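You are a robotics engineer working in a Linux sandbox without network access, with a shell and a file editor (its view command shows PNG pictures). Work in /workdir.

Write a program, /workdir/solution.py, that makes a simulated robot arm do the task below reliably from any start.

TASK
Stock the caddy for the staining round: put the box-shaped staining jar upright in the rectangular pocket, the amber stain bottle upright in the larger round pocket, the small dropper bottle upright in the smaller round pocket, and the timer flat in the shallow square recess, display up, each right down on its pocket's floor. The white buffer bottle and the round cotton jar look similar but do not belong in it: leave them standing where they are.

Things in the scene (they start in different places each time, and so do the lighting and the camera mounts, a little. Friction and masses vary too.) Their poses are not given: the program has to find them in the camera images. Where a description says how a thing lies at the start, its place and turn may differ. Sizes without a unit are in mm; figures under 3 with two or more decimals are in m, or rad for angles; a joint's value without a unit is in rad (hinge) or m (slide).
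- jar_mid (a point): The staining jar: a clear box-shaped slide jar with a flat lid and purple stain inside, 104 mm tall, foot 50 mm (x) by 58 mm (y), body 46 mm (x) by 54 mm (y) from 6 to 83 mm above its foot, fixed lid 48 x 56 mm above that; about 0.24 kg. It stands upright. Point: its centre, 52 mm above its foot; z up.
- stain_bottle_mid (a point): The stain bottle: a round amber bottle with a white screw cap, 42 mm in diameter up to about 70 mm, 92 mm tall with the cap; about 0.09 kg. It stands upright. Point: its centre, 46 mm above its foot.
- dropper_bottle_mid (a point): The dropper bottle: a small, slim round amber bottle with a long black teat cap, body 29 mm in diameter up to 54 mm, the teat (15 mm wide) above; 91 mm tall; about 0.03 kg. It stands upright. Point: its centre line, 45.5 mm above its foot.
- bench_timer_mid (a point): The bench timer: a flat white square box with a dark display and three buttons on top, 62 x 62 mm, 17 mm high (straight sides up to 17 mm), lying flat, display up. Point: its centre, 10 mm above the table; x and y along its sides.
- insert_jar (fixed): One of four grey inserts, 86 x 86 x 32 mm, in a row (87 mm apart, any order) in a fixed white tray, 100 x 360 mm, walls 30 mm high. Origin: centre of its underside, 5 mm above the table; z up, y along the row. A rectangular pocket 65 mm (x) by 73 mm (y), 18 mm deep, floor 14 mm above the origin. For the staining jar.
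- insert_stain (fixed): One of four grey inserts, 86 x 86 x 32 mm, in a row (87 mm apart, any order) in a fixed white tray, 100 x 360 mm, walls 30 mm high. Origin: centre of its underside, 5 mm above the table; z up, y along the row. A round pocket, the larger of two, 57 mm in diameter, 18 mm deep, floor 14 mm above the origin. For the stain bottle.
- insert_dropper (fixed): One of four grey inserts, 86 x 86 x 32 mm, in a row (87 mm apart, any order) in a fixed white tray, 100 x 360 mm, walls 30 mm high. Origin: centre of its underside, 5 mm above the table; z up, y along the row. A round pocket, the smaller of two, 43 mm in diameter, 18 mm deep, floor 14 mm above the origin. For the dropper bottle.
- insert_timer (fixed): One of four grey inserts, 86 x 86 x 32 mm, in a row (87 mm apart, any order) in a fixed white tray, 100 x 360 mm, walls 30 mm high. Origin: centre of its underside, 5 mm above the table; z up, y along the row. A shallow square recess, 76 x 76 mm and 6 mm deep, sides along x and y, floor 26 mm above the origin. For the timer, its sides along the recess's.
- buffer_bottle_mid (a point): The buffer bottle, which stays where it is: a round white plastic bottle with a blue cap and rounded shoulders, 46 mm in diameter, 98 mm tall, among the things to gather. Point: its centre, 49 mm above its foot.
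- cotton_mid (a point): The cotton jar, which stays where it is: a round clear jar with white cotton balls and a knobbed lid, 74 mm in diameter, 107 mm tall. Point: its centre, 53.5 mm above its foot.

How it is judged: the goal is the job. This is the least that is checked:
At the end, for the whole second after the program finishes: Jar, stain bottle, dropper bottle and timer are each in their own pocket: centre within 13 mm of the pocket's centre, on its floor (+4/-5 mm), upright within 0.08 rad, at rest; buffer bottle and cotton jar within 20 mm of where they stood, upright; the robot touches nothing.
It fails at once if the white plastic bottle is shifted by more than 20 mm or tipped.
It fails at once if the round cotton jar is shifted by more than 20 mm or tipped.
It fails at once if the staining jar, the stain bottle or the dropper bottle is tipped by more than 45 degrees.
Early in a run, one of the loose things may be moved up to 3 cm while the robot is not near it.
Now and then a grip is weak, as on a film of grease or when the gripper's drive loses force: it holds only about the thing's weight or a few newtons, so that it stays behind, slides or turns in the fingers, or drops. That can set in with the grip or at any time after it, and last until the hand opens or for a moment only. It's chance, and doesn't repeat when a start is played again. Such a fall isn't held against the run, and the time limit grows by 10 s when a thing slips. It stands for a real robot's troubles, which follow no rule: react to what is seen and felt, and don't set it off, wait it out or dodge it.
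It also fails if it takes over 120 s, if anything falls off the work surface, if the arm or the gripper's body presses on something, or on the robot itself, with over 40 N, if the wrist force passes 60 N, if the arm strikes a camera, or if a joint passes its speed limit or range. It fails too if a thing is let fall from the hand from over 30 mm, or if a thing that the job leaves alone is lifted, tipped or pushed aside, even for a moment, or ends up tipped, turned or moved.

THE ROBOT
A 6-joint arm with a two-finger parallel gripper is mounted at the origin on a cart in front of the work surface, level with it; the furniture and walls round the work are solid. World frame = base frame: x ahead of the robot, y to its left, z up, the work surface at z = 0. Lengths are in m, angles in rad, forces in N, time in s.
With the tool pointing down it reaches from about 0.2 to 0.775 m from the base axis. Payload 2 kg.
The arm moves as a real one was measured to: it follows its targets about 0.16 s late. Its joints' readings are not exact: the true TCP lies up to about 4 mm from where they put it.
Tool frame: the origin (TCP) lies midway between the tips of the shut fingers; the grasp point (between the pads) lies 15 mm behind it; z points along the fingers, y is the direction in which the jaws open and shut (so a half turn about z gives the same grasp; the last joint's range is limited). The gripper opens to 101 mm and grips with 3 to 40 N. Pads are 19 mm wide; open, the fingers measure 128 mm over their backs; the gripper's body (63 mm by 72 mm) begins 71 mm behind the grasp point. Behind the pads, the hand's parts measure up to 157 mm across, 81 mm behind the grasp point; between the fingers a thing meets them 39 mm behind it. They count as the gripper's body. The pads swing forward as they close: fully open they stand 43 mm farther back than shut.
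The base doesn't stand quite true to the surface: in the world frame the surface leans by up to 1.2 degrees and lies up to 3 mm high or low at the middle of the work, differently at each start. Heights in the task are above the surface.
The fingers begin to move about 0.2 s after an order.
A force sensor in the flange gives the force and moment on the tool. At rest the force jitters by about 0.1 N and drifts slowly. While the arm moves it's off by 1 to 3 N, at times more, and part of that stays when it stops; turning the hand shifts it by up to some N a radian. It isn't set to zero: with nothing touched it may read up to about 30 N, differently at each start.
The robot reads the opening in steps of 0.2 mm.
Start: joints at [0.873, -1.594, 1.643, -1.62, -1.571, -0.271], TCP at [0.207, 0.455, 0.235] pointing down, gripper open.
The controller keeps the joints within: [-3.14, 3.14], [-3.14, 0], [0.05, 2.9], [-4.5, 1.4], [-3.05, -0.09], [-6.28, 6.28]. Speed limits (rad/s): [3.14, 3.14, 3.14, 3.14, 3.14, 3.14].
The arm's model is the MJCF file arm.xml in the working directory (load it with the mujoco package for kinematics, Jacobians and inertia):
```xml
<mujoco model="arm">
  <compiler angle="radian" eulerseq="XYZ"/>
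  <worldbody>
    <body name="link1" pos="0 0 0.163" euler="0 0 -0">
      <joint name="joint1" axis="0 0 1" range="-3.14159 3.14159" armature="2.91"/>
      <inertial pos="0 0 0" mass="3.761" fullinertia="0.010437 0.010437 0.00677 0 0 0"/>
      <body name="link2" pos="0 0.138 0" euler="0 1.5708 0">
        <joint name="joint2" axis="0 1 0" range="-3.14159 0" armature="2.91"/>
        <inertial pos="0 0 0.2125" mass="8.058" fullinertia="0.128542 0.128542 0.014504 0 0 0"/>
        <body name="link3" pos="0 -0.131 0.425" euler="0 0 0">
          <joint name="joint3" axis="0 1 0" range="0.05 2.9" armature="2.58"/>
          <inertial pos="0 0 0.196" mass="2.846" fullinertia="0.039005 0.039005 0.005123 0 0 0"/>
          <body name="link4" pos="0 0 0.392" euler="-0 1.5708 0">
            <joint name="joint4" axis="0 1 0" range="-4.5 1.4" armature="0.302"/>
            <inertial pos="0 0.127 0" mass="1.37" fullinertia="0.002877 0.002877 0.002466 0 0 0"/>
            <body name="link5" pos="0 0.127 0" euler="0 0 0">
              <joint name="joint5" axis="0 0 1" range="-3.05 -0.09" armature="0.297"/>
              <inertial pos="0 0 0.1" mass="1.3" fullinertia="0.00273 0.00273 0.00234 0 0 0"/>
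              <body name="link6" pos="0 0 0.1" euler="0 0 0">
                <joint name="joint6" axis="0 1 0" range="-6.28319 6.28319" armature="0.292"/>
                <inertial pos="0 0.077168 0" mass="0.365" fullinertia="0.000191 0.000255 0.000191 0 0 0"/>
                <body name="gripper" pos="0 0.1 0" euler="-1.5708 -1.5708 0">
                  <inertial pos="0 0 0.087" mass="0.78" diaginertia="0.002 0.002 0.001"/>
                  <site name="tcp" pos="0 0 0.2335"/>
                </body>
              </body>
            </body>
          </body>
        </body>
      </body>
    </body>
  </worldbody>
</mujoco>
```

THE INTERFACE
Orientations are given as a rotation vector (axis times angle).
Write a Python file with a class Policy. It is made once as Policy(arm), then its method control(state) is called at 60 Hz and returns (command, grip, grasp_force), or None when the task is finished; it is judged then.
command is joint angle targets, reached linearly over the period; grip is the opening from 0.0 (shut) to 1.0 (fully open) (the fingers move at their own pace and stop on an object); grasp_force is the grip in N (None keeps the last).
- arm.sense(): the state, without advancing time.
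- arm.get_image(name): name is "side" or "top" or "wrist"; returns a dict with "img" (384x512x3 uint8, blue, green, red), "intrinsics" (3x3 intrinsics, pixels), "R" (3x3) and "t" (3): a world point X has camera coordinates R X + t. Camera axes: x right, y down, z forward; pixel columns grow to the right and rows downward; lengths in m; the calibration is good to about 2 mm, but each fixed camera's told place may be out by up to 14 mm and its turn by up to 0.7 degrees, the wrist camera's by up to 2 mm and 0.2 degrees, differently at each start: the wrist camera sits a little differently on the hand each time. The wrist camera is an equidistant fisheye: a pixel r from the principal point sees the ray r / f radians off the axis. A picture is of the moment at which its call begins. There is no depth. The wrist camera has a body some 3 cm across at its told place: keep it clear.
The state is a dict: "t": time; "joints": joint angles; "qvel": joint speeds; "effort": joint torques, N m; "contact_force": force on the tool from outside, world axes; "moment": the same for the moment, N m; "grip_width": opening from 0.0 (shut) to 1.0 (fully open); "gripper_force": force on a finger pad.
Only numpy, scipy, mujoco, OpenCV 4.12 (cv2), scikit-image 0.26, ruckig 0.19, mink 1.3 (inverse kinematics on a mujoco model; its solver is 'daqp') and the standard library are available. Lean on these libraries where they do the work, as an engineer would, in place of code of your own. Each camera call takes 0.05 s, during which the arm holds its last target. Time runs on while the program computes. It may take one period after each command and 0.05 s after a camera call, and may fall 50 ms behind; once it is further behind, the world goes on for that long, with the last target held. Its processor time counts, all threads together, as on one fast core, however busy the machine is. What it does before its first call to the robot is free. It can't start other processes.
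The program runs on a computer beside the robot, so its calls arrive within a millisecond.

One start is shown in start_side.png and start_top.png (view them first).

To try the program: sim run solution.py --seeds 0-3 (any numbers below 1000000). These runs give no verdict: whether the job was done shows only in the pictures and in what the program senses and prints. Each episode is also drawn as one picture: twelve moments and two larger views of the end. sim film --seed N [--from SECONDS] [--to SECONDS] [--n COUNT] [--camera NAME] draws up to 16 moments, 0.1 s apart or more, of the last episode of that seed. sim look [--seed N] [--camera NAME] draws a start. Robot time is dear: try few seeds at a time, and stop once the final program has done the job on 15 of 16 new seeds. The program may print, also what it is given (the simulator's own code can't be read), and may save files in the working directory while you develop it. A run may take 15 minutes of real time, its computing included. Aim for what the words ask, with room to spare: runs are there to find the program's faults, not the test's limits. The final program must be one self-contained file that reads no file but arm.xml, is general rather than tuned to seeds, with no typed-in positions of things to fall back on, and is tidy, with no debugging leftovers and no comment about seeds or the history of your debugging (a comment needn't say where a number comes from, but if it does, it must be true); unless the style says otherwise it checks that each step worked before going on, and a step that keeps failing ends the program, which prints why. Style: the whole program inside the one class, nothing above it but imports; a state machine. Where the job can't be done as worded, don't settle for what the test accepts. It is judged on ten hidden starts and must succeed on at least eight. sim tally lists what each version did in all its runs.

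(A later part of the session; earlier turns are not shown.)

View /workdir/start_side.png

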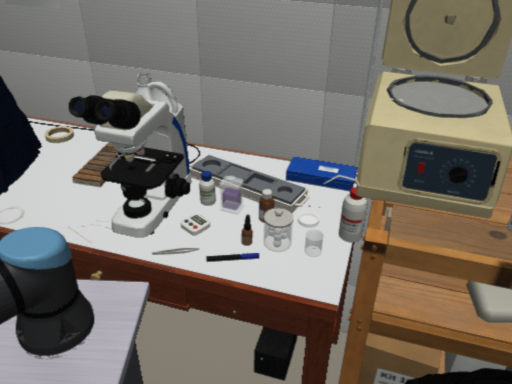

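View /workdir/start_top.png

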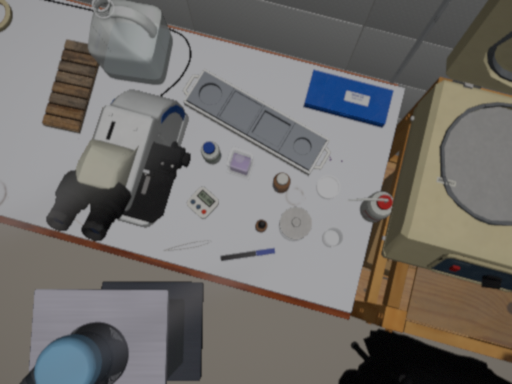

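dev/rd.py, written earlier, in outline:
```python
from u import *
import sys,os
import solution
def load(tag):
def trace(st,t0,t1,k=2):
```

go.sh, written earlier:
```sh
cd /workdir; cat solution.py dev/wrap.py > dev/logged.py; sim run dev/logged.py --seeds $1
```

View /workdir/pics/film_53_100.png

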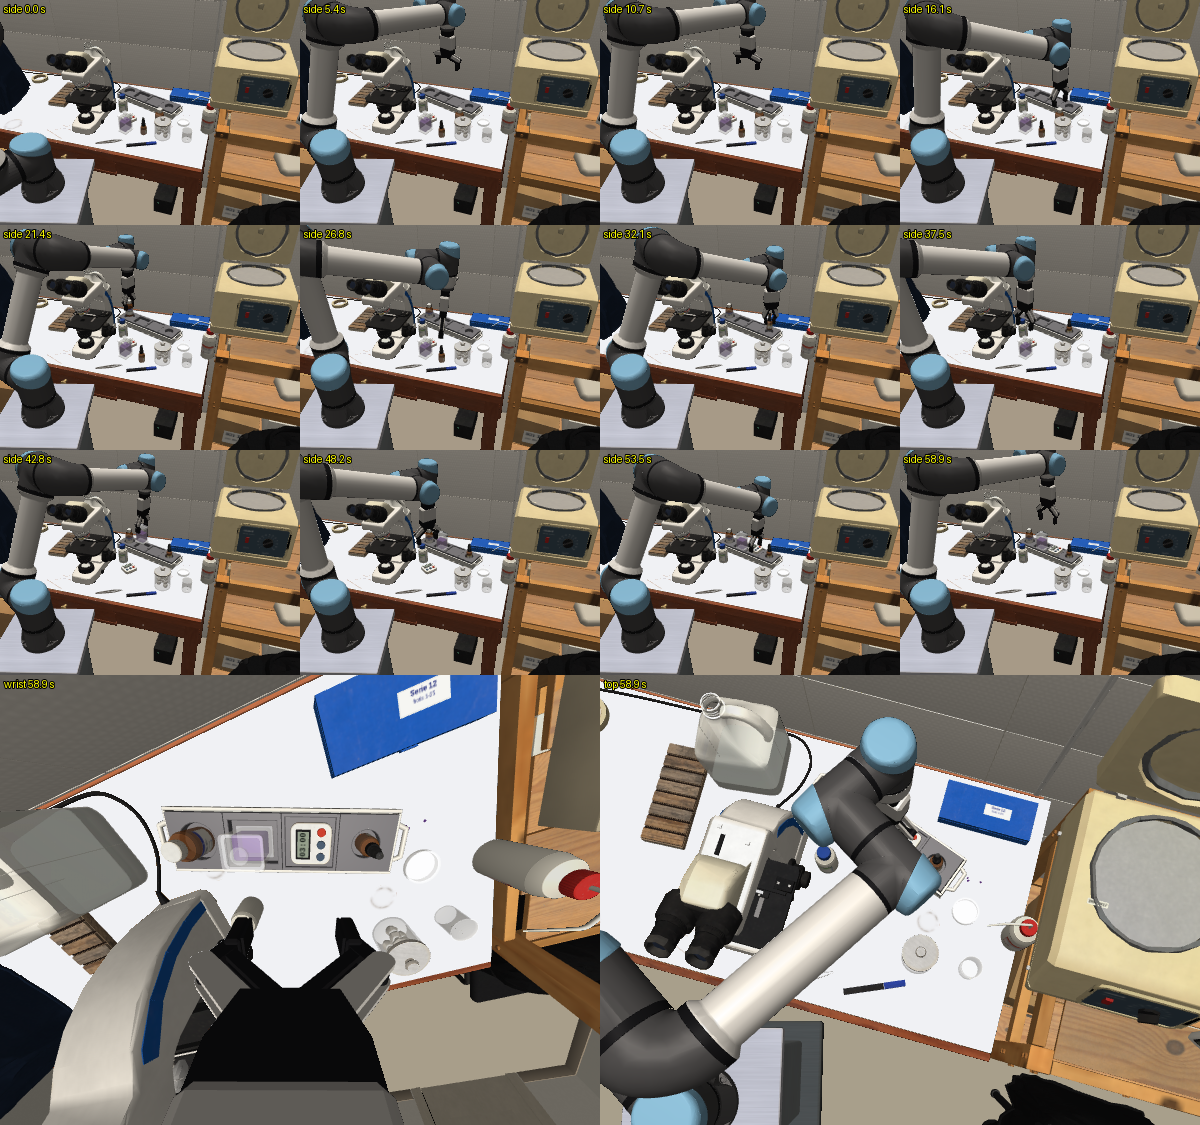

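```bash
cd /workdir; sim run solution.py --seeds 104-109 | grep -v 'inspect: the [tjsd]'
```

```text
seed 104: ran (72.06 s, 7.66 s of it while the program computed)
  peaks (forces smoothed over 0.04 s; joint_speed as a share of its limit): {'wrist_N': 8.78, 'joint_speed': 0.72}
  printed:
       8.0 s  plan: dropper next, with 12 mm of room
      11.3 s  approach: moved: dropper
      11.7 s  plan: jar next, with 12 mm of room
      23.8 s  release: the jar is in its pocket, 0.0 mm off centre
      23.8 s  plan: dropper next, with 12 mm of room
      34.7 s  release: the dropper is in its pocket, 0.6 mm off centre
      34.8 s  plan: stain next, with 12 mm of room
      46.1 s  release: the stain is in its pocket, 0.3 mm off centre
      46.1 s  plan: timer next, with 5 mm of room
      51.7 s  lift: timer: weak grip
      53.8 s  release: the timer is not in its pocket
      53.9 s  plan: timer next, with 5 mm of room
      57.0 s  lift: timer: weak grip
      59.1 s  release: the timer is not in its pocket
      59.2 s  plan: timer next, with 5 mm of room
      69.0 s  release: the timer is in its pocket, 0.3 mm off centre
      70.7 s  inspect: the caddy is stocked
seed 105: ran (67.34 s, 3.11 s of it while the program computed)
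  peaks (forces smoothed over 0.04 s; joint_speed as a share of its limit): {'wrist_N': 8.3, 'joint_speed': 0.72}
  printed:
       8.3 s  plan: timer next, with 10 mm of room
      12.6 s  lift: timer: weak grip
      14.7 s  release: the timer is not in its pocket
      14.8 s  plan: timer next, with 11 mm of room
      27.7 s  release: the timer is in its pocket, 0.7 mm off centre
      27.8 s  plan: jar next, with 11 mm of room
      38.2 s  release: the jar is in its pocket, 0.2 mm off centre
      38.2 s  plan: stain next, with 12 mm of room
      50.4 s  release: the stain is in its pocket, 1.0 mm off centre
      50.5 s  plan: dropper next, with 12 mm of room
      63.0 s  release: the dropper is in its pocket, 1.8 mm off centre
      66.0 s  inspect: the caddy is stocked
seed 106: ran (55.02 s, 2.88 s of it while the program computed)
  peaks (forces smoothed over 0.04 s; joint_speed as a share of its limit): {'wrist_N': 8.06, 'joint_speed': 0.57}
  printed:
       7.8 s  plan: timer next, with 11 mm of room
       9.3 s  approach: moved: dropper
       9.5 s  plan: timer next, with 11 mm of room
      20.4 s  release: the timer is in its pocket, 0.4 mm off centre
      20.5 s  plan: jar next, with 12 mm of room
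      30.6 s  release: the jar is in its pocket, 0.3 mm off centre
      30.7 s  plan: stain next, with 12 mm of room
      40.2 s  release: the stain is in its pocket, 1.4 mm off centre
      40.2 s  plan: dropper next, with 12 mm of room
      51.3 s  release: the dropper is in its pocket, 0.9 mm off centre
      53.7 s  inspect: the caddy is stocked
seed 107: ran (70.94 s, 3.52 s of it while the program computed)
  peaks (forces smoothed over 0.04 s; joint_speed as a share of its limit): {'wrist_N': 13.4, 'joint_speed': 0.64}
  printed:
       8.3 s  plan: timer next, with 12 mm of room
      10.0 s  approach: moved: jar
      10.1 s  plan: timer next, with 12 mm of room
      13.0 s  lift: timer: weak grip
      15.1 s  release: the timer is not in its pocket
      15.2 s  plan: timer next, with 12 mm of room
      18.4 s  lift: timer: weak grip
      22.7 s  release: the timer is not in its pocket
      22.8 s  plan: timer next, with 12 mm of room
      25.6 s  lift: timer: weak grip
      27.7 s  release: the timer is not in its pocket
      27.8 s  plan: timer next, with 12 mm of room
      36.3 s  release: the timer is in its pocket, 0.5 mm off centre
      36.3 s  plan: stain next, with 12 mm of room
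      46.7 s  release: the stain is in its pocket, 1.1 mm off centre
      46.8 s  plan: dropper next, with 12 mm of room
      57.7 s  release: the dropper is in its pocket, 0.4 mm off centre
      57.9 s  plan: jar next, with 11 mm of room
      67.9 s  release: the jar is in its pocket, 1.0 mm off centre
      69.6 s  inspect: the caddy is stocked
seed 108: ran (60.68 s, 2.94 s of it while the program computed)
  peaks (forces smoothed over 0.04 s; joint_speed as a share of its limit): {'wrist_N': 7.86, 'joint_speed': 0.66}
  printed:
      13.3 s  plan: timer next, with 12 mm of room
      23.9 s  release: the timer is in its pocket, 0.3 mm off centre
      23.9 s  plan: dropper next, with 12 mm of room
      34.8 s  release: the dropper is in its pocket, 2.1 mm off centre
      34.9 s  plan: jar next, with 12 mm of room
      45.5 s  release: the jar is in its pocket, 2.0 mm off centre
      45.6 s  plan: stain next, with 12 mm of room
      47.2 s  approach: moved: cotton
      47.2 s  plan: stain next, with 12 mm of room
      57.5 s  release: the stain is in its pocket, 1.3 mm off centre
      59.2 s  inspect: the caddy is stocked
seed 109: ran (28.97 s, 6.25 s of it while the program computed)
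  peaks (forces smoothed over 0.04 s; joint_speed as a share of its limit): {'wrist_N': 4.38, 'joint_speed': 0.6}
  printed:
       8.9 s  plan: jar next, with 12 mm of room
      12.2 s  grasp: contact on the way down to the jar
      17.5 s  search: the jar is not in its pocket
      18.3 s  plan: jar next, with 12 mm of room
      21.6 s  grasp: contact on the way down to the jar
      26.9 s  search: giving up, the jar has toppled over
seed 104 drawn, picture: /workdir/pics/film_59_104.png
seed 105 drawn, picture: /workdir/pics/film_59_105.png
seed 106 drawn, picture: /workdir/pics/film_59_106.png
seed 107 drawn, picture: /workdir/pics/film_59_107.png
seed 108 drawn, picture: /workdir/pics/film_59_108.png
seed 109 drawn, picture: /workdir/pics/film_59_109.png
6 run
```

View /workdir/pics/film_59_109.png

```bash
cd /workdir; sim tally | tail -3; bash dev/go.sh 107-109;  cd dev; export OMP_NUM_THREADS=1; python -c "
from rd import *
st,p=load('64b2'); trace(st,12.4,13.9,3)
st,p=load('0c8a'); trace(st,11.0,12.4,3)
"
```

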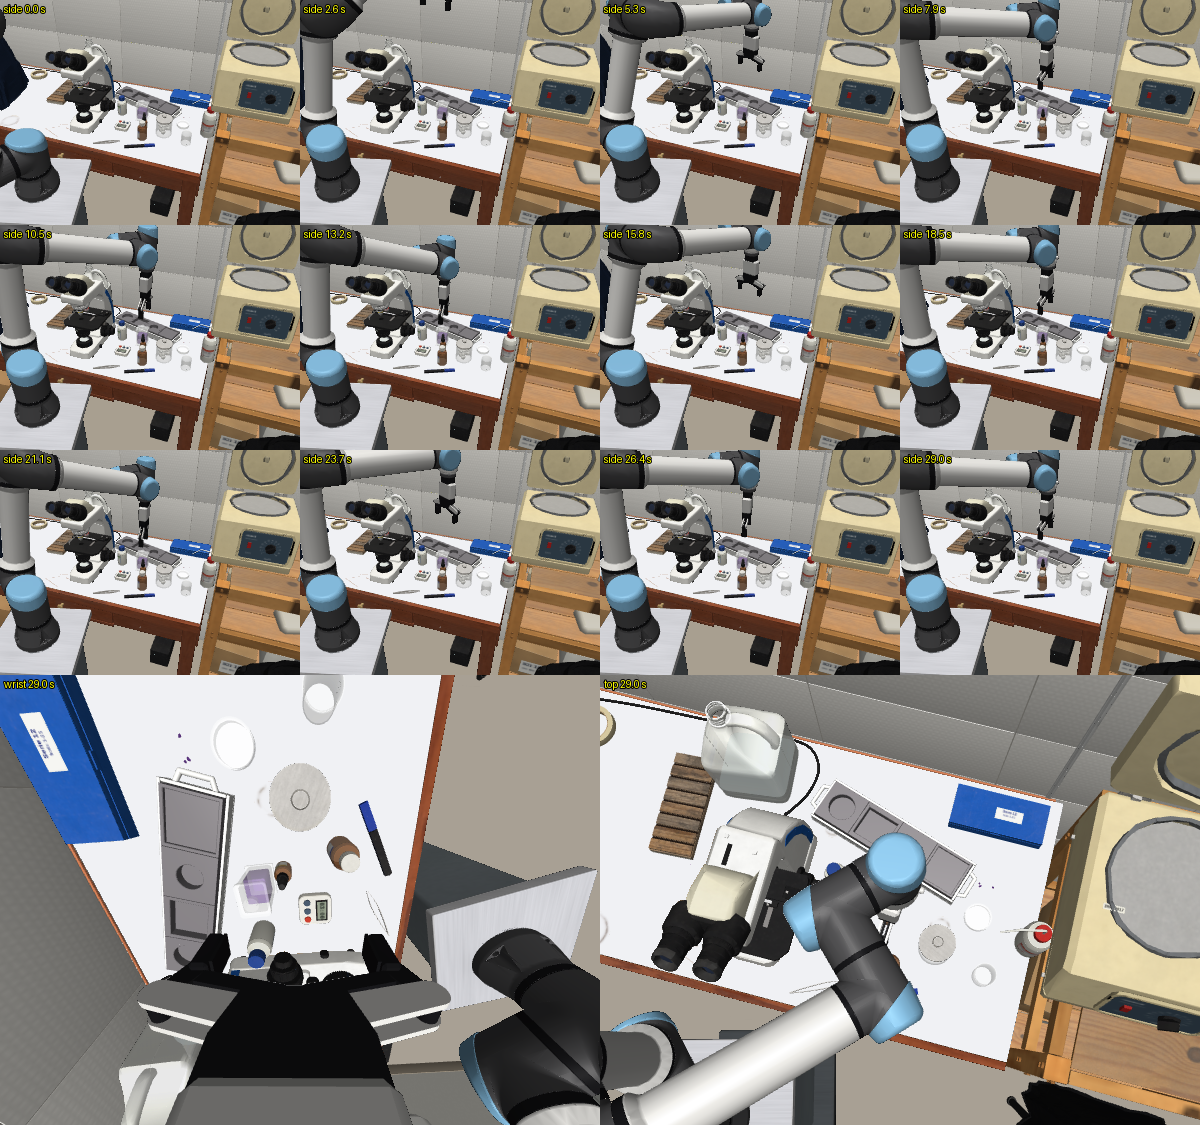

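```text
version 9, dev/injected.py: 4 runs, on seeds 20-23; peak wrist force 45 N, highest fall 65 mm, largest shift of a thing to be left alone 1 mm
version 10, dev/injected.py: 4 runs, on seeds 20-23; peak wrist force 38 N, highest fall 38 mm, largest shift of a thing to be left alone 0 mm
version 11, solution.py as it stands: 10 runs, on seeds 100-109; peak wrist force 13 N, highest fall 0 mm, largest shift of a thing to be left alone 0 mm
seed 107: ran (53.3 s, 2.62 s of it while the program computed)
  peaks (forces smoothed over 0.04 s; joint_speed as a share of its limit): {'wrist_N': 8.12, 'joint_speed': 0.64}
  printed:
    tag b5af
       8.2 s  plan: timer next, with 12 mm of room
       9.9 s  approach: moved: jar
      10.0 s  plan: timer next, with 12 mm of room
      18.6 s  release: the timer is in its pocket, 0.5 mm off centre [contact 0.8]
      18.6 s  plan: stain next, with 12 mm of room
      29.0 s  release: the stain is in its pocket, 1.0 mm off centre [contact 0.5]
      29.0 s  plan: dropper next, with 12 mm of room
      40.1 s  release: the dropper is in its pocket, 0.7 mm off centre [contact -1.0]
      40.2 s  plan: jar next, with 11 mm of room
      50.3 s  release: the jar is in its pocket, 0.8 mm off centre [contact 0.4]
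      52.0 s  inspect: the caddy is stocked
seed 108: ran (61.06 s, 3.26 s of it while the program computed)
  peaks (forces smoothed over 0.04 s; joint_speed as a share of its limit): {'wrist_N': 7.81, 'joint_speed': 0.64}
  printed:
    tag 7a59
      13.4 s  plan: timer next, with 12 mm of room
      24.0 s  release: the timer is in its pocket, 0.3 mm off centre [contact 0.4]
      24.1 s  plan: dropper next, with 12 mm of room
      34.9 s  release: the dropper is in its pocket, 2.1 mm off centre [contact -0.0]
      35.0 s  plan: jar next, with 12 mm of room
      45.4 s  release: the jar is in its pocket, 2.0 mm off centre [contact 0.9]
      45.5 s  plan: stain next, with 12 mm of room
      47.0 s  approach: moved: cotton
      47.2 s  plan: stain next, with 12 mm of room
      57.6 s  release: the stain is in its pocket, 0.5 mm off centre [contact 1.7]
      59.6 s  inspect: the caddy is stocked
seed 109: ran (91.11 s, 11.51 s of it while the program computed)
  peaks (forces smoothed over 0.04 s; joint_speed as a share of its limit): {'wrist_N': 9.11, 'joint_speed': 0.77}
  printed:
    tag 2224
       9.0 s  plan: jar next, with 12 mm of room
      12.2 s  grasp: contact on the way down to the jar
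      17.6 s  search: the jar is not in its pocket []
      18.6 s  plan: jar next, with 12 mm of room
      20.6 s  approach: moved: dropper
      20.8 s  plan: jar next, with 12 mm of room
            held lift [ 0.5  1.7 -2.2] [ 0.008 -0.001  0.004]
      33.8 s  release: the jar is in its pocket, 1.5 mm off centre [contact 1.7]
      33.8 s  plan: dropper next, with 12 mm of room
      38.7 s  lift: dropper: weak grip
      41.0 s  release: the dropper is not in its pocket [contact 1.7]
      41.1 s  plan: dropper next, with 12 mm of room
            held: unseen lift
            held: unseen seat
      50.9 s  release: the dropper is in its pocket, 3.0 mm off centre [contact -0.6]
      51.0 s  plan: stain next, with 12 mm of room
      63.8 s  release: the stain is in its pocket, 0.7 mm off centre [contact -0.8]
      63.9 s  plan: timer next, with 11 mm of room
      76.5 s  release: the timer is in its pocket, 0.3 mm off centre [contact 1.6]
      77.7 s  inspect: the dropper is not in its pocket
      77.8 s  plan: dropper next, with 12 mm of room
            held: unseen lift
            held: unseen seat
      87.5 s  release: the dropper is in its pocket, 3.3 mm off centre [contact -0.1]
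      89.8 s  inspect: the caddy is stocked
seed 107 drawn, picture: /workdir/pics/film_62_107.png
seed 108 drawn, picture: /workdir/pics/film_62_108.png
seed 109 drawn, picture: /workdir/pics/film_62_109.png
3 run
12.40 grasp    [ 405.3 -414.6    2.4] cmd z 2.0 [  5.2 -14.    0.9] [-0.26  0.1  -0.01] w 78.1 gf 0.0
12.45 grasp    [ 405.3 -414.6    2.2] cmd z 2.0 [  5.2 -13.9   0.5] [-0.25  0.1  -0.02] w 78.1 gf 0.0
12.50 grasp    [ 405.3 -414.6    2.1] cmd z 2.0 [  5.3 -13.6   0.6] [-0.24  0.1  -0.02] w 78.1 gf 0.0
12.55 grasp    [ 405.3 -414.6    2.1] cmd z 2.0 [  5.2 -14.3   0.8] [-0.26  0.09 -0.01] w 78.1 gf 0.0
12.60 grasp    [ 405.3 -414.6    2. ] cmd z 2.0 [  5.3 -13.8   0.5] [-0.27  0.08 -0.02] w 76.9 gf 0.0
12.65 grasp    [ 405.3 -414.6    2. ] cmd z 2.0 [  5.2 -14.1   0.1] [-0.27  0.09 -0.02] w 70.9 gf 0.0
12.70 grasp    [ 405.3 -414.6    2. ] cmd z 2.0 [  5.3 -13.7   0.4] [-0.27  0.08 -0.01] w 64.6 gf 0.0
12.75 grasp    [ 405.4 -414.9    2.4] cmd z 2.0 [  5.2 -13.7   5.6] [0.1  0.18 0.01] w 61.1 gf 25.9
12.80 grasp    [ 405.4 -414.9    2.4] cmd z 2.0 [  4.7 -13.5   5.5] [0.12 0.23 0.01] w 61.1 gf 26.0
12.85 lift     [ 405.4 -414.9    2.4] cmd z 2.1 [  4.5 -13.2   5.4] [0.12 0.23 0.02] w 61.1 gf 26.0
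12.90 lift     [ 405.4 -414.9    2.4] cmd z 3.0 [  4.5 -13.4   5.6] [0.1  0.22 0.01] w 61.1 gf 26.0
12.95 lift     [ 405.4 -414.8    2.4] cmd z 5.8 [  5.5 -14.    3.3] [-0.25  0.04 -0.02] w 61.1 gf 25.9
13.00 lift     [ 405.3 -414.7    2.7] cmd z 11.1 [  5.1 -13.7  -0.7] [-0.27  0.11 -0.  ] w 61.1 gf 27.3
13.05 lift     [ 405.2 -414.5    4. ] cmd z 18.0 [  5.3 -13.2  -0.9] [-0.27  0.12 -0.01] w 61.1 gf 27.3
13.10 lift     [ 405.2 -414.4    6.9] cmd z 25.5 [  4.7 -13.4  -0.6] [-0.28  0.12 -0.  ] w 61.1 gf 27.3
13.15 lift     [ 405.2 -414.4   11.5] cmd z 33.0 [  5.4 -13.7  -1.3] [-0.29  0.11 -0.02] w 61.1 gf 27.3
13.20 lift     [ 405.2 -414.5   17.4] cmd z 40.5 [  5.3 -14.1  -0.7] [-0.28  0.08 -0.03] w 61.7 gf 11.9
13.25 set_down [ 405.3 -414.6   24. ] cmd z 19.5 [  5.1 -13.7   0.8] [-0.21  0.14 -0.02] w 61.9 gf 5.5
13.30 set_down [ 405.8 -415.4   27.3] cmd z 19.5 [  5.9 -14.2   2.8] [-0.36 -0.02 -0.03] w 61.9 gf 3.6
13.35 set_down [ 405.6 -415.1   25.2] cmd z 19.5 [  5.1 -13.5   0.2] [-0.26  0.08 -0.02] w 57.2 gf 0.0
13.40 set_down [ 405.3 -414.7   22.7] cmd z 19.5 [  5.3 -13.6  -0.1] [-0.25  0.1  -0.02] w 48.4 gf 0.0
13.45 set_down [ 405.2 -414.5   21.2] cmd z 19.5 [  5.4 -13.8   0.6] [-0.25  0.1  -0.02] w 39.2 gf 0.0
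13.50 set_down [ 405.2 -414.5   20.4] cmd z 19.5 [  5.8 -13.5   0.8] [-0.24  0.1  -0.02] w 29.6 gf 0.0
13.55 set_down [ 405.4 -414.8   20.2] cmd z 19.5 [  7.5 -16.   13.6] [-1.09 -0.96 -0.12] w 19.8 gf 6.4
13.60 set_down [ 406.  -415.7   20.9] cmd z 19.5 [  7.9 -17.1  17.2] [-1.23 -1.24 -0.15] w 9.6 gf 8.2
13.65 set_down [ 406.3 -416.1   21.3] cmd z 19.5 [  8.1 -17.   17.6] [-1.12 -1.19 -0.15] w 1.0 gf 8.2
13.70 set_down [ 406.3 -416.2   21.4] cmd z 19.5 [  8.1 -16.5  17.3] [-1.13 -1.19 -0.15] w 0.4 gf 8.3
13.75 set_down [ 406.3 -416.2   21.4] cmd z 19.5 [  7.9 -16.7  17.8] [-1.11 -1.19 -0.15] w 0.4 gf 8.3
13.80 release  [ 406.3 -416.2   21.4] cmd z 19.7 [  7.8 -16.7  17.6] [-1.09 -1.18 -0.14] w 0.4 gf 8.4
13.85 release  [ 406.3 -416.2   21.4] cmd z 21.1 [  7.9 -16.8  17.2] [-1.11 -1.17 -0.15] w 0.4 gf 8.3
13.90 release  [ 406.2 -416.1   21.5] cmd z 24.8 [  7.6 -16.9  14.7] [-1.05 -0.98 -0.13] w 0.2 gf 7.0
11.01 grasp    [ 454.  -334.6   -1.8] cmd z -2.8 [ 1.1 -3.  -9.6] [-0.01  0.22 -0.04] w 78.1 gf 0.0
11.06 grasp    [ 454.1 -334.6   -2.3] cmd z -2.8 [ 1.1 -2.2 -9.1] [-0.01  0.21 -0.04] w 78.1 gf 0.0
11.11 grasp    [ 454.1 -334.6   -2.5] cmd z -2.8 [ 1.2 -2.2 -8.9] [-0.    0.21 -0.04] w 78.1 gf 0.0
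11.16 grasp    [ 454.1 -334.6   -2.6] cmd z -2.8 [ 0.9 -2.6 -8.6] [ 0.    0.21 -0.03] w 78.1 gf 0.0
11.21 grasp    [ 454.1 -334.6   -2.7] cmd z -2.8 [ 0.7 -2.5 -9.2] [-0.    0.21 -0.03] w 78.1 gf 0.0
11.26 grasp    [ 454.1 -334.6   -2.7] cmd z -2.8 [ 0.9 -2.4 -9.2] [-0.01  0.2  -0.03] w 78.1 gf 0.0
11.31 grasp    [ 454.1 -334.6   -2.7] cmd z -2.8 [ 0.8 -2.1 -9.3] [-0.02  0.21 -0.03] w 73.0 gf 0.0
11.36 grasp    [ 454.1 -334.6   -2.8] cmd z -2.8 [ 0.9 -2.1 -9.5] [-0.02  0.2  -0.03] w 66.6 gf 0.0
11.41 grasp    [ 454.1 -334.7   -2.7] cmd z -2.8 [-2.9  1.1  5.4] [1.51 1.33 0.11] w 61.3 gf 22.4
11.46 grasp    [ 454.3 -334.8   -2.5] cmd z -2.8 [ 0.4 -1.9 -4. ] [ 0.35  0.46 -0.01] w 61.3 gf 26.3
11.51 lift     [ 454.3 -334.8   -2.5] cmd z -2.8 [ 0.1 -1.6 -4.2] [ 0.36  0.46 -0.02] w 61.3 gf 26.3
11.56 lift     [ 454.2 -334.8   -2.4] cmd z -2.3 [ 0.2 -1.8 -4.3] [ 0.37  0.46 -0.01] w 61.3 gf 26.3
11.61 lift     [ 454.3 -334.8   -2.4] cmd z -0.2 [ 0.5 -2.  -5.2] [ 0.19  0.33 -0.02] w 61.3 gf 26.2
11.66 lift     [ 454.1 -334.7   -2.3] cmd z 4.3 [  0.9  -2.  -10. ] [-0.02  0.23 -0.03] w 61.5 gf 20.8
11.71 set_down [ 454.  -334.5   -1.4] cmd z -1.9 [  0.9  -2.5 -10.5] [-0.03  0.24 -0.03] w 61.9 gf 7.1
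11.76 set_down [ 454.1 -334.6    0.2] cmd z -1.9 [ 1.4 -2.7 -8.3] [-0.01  0.21 -0.04] w 61.9 gf 5.2
11.81 set_down [ 454.3 -334.9    0.2] cmd z -1.9 [-2.1 -0.4  5.1] [1.33 1.18 0.09] w 60.9 gf 32.9
11.86 set_down [ 454.3 -334.9    0.1] cmd z -1.9 [-5.8  2.9 16.5] [2.81 2.35 0.24] w 60.9 gf 33.8
11.91 set_down [ 454.3 -334.9    0. ] cmd z -1.9 [-7.8  4.6 22. ] [3.52 2.95 0.31] w 60.9 gf 34.2
11.96 set_down [ 454.3 -335.    -0. ] cmd z -1.9 [-8.8  5.5 24. ] [3.86 3.24 0.33] w 60.9 gf 34.4
12.01 set_down [ 454.4 -335.    -0. ] cmd z -1.9 [-9.3  6.3 25.5] [4.04 3.39 0.34] w 60.9 gf 34.5
12.06 set_down [ 454.4 -335.    -0. ] cmd z -1.9 [-9.6  6.2 26. ] [4.12 3.48 0.35] w 60.9 gf 34.5
12.11 set_down [ 454.4 -335.    -0. ] cmd z -1.9 [-9.7  6.2 26.3] [4.16 3.52 0.36] w 60.9 gf 34.5
12.16 set_down [ 454.4 -335.    -0. ] cmd z -1.9 [-9.6  6.5 26.4] [4.2  3.54 0.36] w 60.9 gf 34.5
12.21 set_down [ 454.4 -335.    -0. ] cmd z -1.9 [-9.7  6.2 26.5] [4.2  3.55 0.36] w 60.9 gf 34.6
12.26 set_down [ 454.4 -335.    -0. ] cmd z -1.9 [-9.7  6.6 25.9] [4.21 3.56 0.36] w 60.9 gf 34.6
12.31 set_down [ 454.4 -335.    -0. ] cmd z -1.9 [-10.4   6.3  26.3] [4.21 3.55 0.37] w 60.9 gf 34.6
12.36 set_down [ 454.4 -335.    -0. ] cmd z -1.9 [-9.9  6.6 26.3] [4.21 3.56 0.37] w 60.9 gf 34.6
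```

```bash
cd /workdir/dev; export OMP_NUM_THREADS=1; python -c "
from rd import *
st,p=load('2224')
for i,x in enumerate(p): print(i,x[0],x[1],x[6] and x[6]['name'],{n:T[:3,3].round(3).tolist() for n,T in x[5].items() if n in('jar','dropper')})
p=[list(x) for x in p]
for i in range(len(p)-1):
    if p[i][1] in('approach','release','inspect'): p[i][5]=p[i+1][5]
for i in range(3): p[i][5]=p[3][5]
montage([p[i] for i in(0,1,2,3,4,5,6,7,8)],lambda t,s:1,'m',1,3)
trace(st,11.5,12.5,4)
"
```

View /workdir/pics/m.png

```text
0 3.95 survey None {}
1 5.0667 survey None {}
2 6.6167 survey None {}
3 11.0083 approach jar {'jar': [0.443, -0.348, 0.002], 'dropper': [0.371, -0.364, 0.002]}
4 14.8917 search jar {'jar': [0.443, -0.348, 0.002], 'dropper': [0.371, -0.364, 0.002]}
5 16.0083 search jar {'jar': [0.443, -0.348, 0.002], 'dropper': [0.371, -0.364, 0.002]}
6 17.5583 search jar {'jar': [0.443, -0.348, 0.002], 'dropper': [0.371, -0.364, 0.002]}
7 20.625 approach jar {'jar': [0.443, -0.349, 0.002], 'dropper': [0.371, -0.364, 0.002]}
8 24.4667 approach jar {'jar': [0.443, -0.348, 0.002], 'dropper': [0.397, -0.354, 0.002]}
9 27.9 lift jar {'jar': [0.446, -0.35, 0.002], 'dropper': [0.397, -0.356, 0.002]}
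10 30.35 seat jar {'jar': [0.446, -0.35, 0.002], 'dropper': [0.397, -0.356, 0.002]}
11 33.7667 release jar {'jar': [0.592, -0.33, 0.023], 'dropper': [0.397, -0.356, 0.002]}
12 36.55 approach dropper {'jar': [0.59, -0.331, 0.023], 'dropper': [0.397, -0.356, 0.002]}
13 39.2 set_down dropper {'jar': [0.59, -0.331, 0.023], 'dropper': [0.397, -0.352, 0.002]}
14 40.9917 release dropper {'jar': [0.59, -0.331, 0.023], 'dropper': [0.397, -0.352, 0.002]}
15 42.2333 approach dropper {'jar': [0.59, -0.331, 0.023], 'dropper': [0.396, -0.349, 0.002]}
16 45.1 lift dropper {'jar': [0.59, -0.331, 0.023], 'dropper': [0.396, -0.349, 0.002]}
17 46.8667 seat dropper {'jar': [0.59, -0.331, 0.023], 'dropper': [0.396, -0.349, 0.002]}
18 50.85 release dropper {'jar': [0.59, -0.331, 0.023], 'dropper': [0.54, -0.404, 0.024]}
19 52.9333 approach stain {'jar': [0.59, -0.331, 0.023], 'dropper': [0.539, -0.402, 0.024]}
20 56.5083 lift stain {'jar': [0.59, -0.331, 0.023], 'dropper': [0.539, -0.402, 0.024]}
21 60.0917 seat stain {'jar': [0.59, -0.331, 0.023], 'dropper': [0.539, -0.402, 0.024]}
22 63.825 release stain {'jar': [0.59, -0.331, 0.023], 'dropper': [0.539, -0.402, 0.024]}
23 67.8167 approach timer {'jar': [0.59, -0.331, 0.023], 'dropper': [0.539, -0.402, 0.024]}
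24 71.0667 lift timer {'jar': [0.59, -0.331, 0.023], 'dropper': [0.539, -0.402, 0.024]}
25 73.1333 seat timer {'jar': [0.59, -0.331, 0.023], 'dropper': [0.539, -0.402, 0.024]}
26 76.4667 release timer {'jar': [0.59, -0.331, 0.023], 'dropper': [0.539, -0.402, 0.024]}
27 77.7333 inspect timer {'jar': [0.59, -0.331, 0.023], 'dropper': [0.539, -0.402, 0.024]}
28 79.9 approach dropper {'jar': [0.59, -0.332, 0.023], 'dropper': [0.538, -0.405, 0.024]}
29 82.7333 lift dropper {'jar': [0.59, -0.332, 0.023], 'dropper': [0.539, -0.402, 0.024]}
30 83.5333 seat dropper {'jar': [0.59, -0.332, 0.023], 'dropper': [0.539, -0.402, 0.024]}
31 87.4917 release dropper {'jar': [0.59, -0.332, 0.023], 'dropper': [0.54, -0.404, 0.024]}
32 89.7583 inspect dropper {'jar': [0.59, -0.332, 0.023], 'dropper': [0.54, -0.401, 0.024]}
11.51 grasp    [ 443.2 -348.2  145. ] cmd z 145.0 [ 2.1  1.6 -5.2] [0.1  0.14 0.09] w 64.0 gf 0.0
11.57 grasp    [ 443.1 -348.2  145. ] cmd z 144.1 [ 2.   1.8 -5.1] [0.11 0.14 0.09] w 64.0 gf 0.0
11.64 grasp    [ 443.1 -348.2  144.9] cmd z 139.7 [ 2.1  1.6 -4.7] [0.11 0.15 0.09] w 64.0 gf 0.0
11.71 grasp    [ 443.2 -348.3  143.7] cmd z 131.4 [ 1.8  1.4 -4.3] [0.11 0.15 0.09] w 64.0 gf 0.0
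11.78 grasp    [ 443.3 -348.4  140.1] cmd z 121.5 [ 2.1  1.7 -3.9] [0.1  0.14 0.1 ] w 64.0 gf 0.0
11.84 grasp    [ 443.3 -348.4  133.6] cmd z 111.5 [ 2.4  2.2 -4.6] [0.11 0.14 0.11] w 64.0 gf 0.0
11.91 grasp    [ 443.3 -348.4  125.1] cmd z 101.5 [ 2.3  2.  -5.1] [0.11 0.15 0.1 ] w 64.0 gf 0.0
11.97 grasp    [ 443.3 -348.4  115.8] cmd z 91.5 [ 2.   1.9 -5.4] [0.1  0.14 0.1 ] w 64.0 gf 0.0
12.04 grasp    [ 443.3 -348.4  106.1] cmd z 81.5 [ 1.4  1.6 -5.1] [0.1  0.15 0.09] w 64.0 gf 0.0
12.11 grasp    [ 443.3 -348.4   96.2] cmd z 71.7 [ 1.4  1.  -5.3] [0.11 0.15 0.1 ] w 64.0 gf 0.0
12.18 grasp    [ 443.2 -348.3   86.3] cmd z 63.9 [ 1.4  1.8 -5.5] [0.11 0.14 0.09] w 64.0 gf 0.0
12.24 abandon  [ 443.2 -348.3   76.8] cmd z 76.8 [ 1.6  4.6 11.6] [0.75 1.13 0.04] w 64.0 gf 7.7
12.31 abandon  [ 442.9 -348.    70.3] cmd z 76.8 [ 1.6  1.9 -8.7] [0.14 0.17 0.09] w 64.0 gf 0.0
12.38 abandon  [ 442.9 -348.    71.9] cmd z 76.8 [ 1.8  1.7 -5.3] [0.11 0.14 0.09] w 64.0 gf 0.0
12.44 abandon  [ 443.2 -348.3   74.6] cmd z 76.8 [ 1.5  1.4 -4.9] [0.12 0.14 0.08] w 64.0 gf 0.0
```

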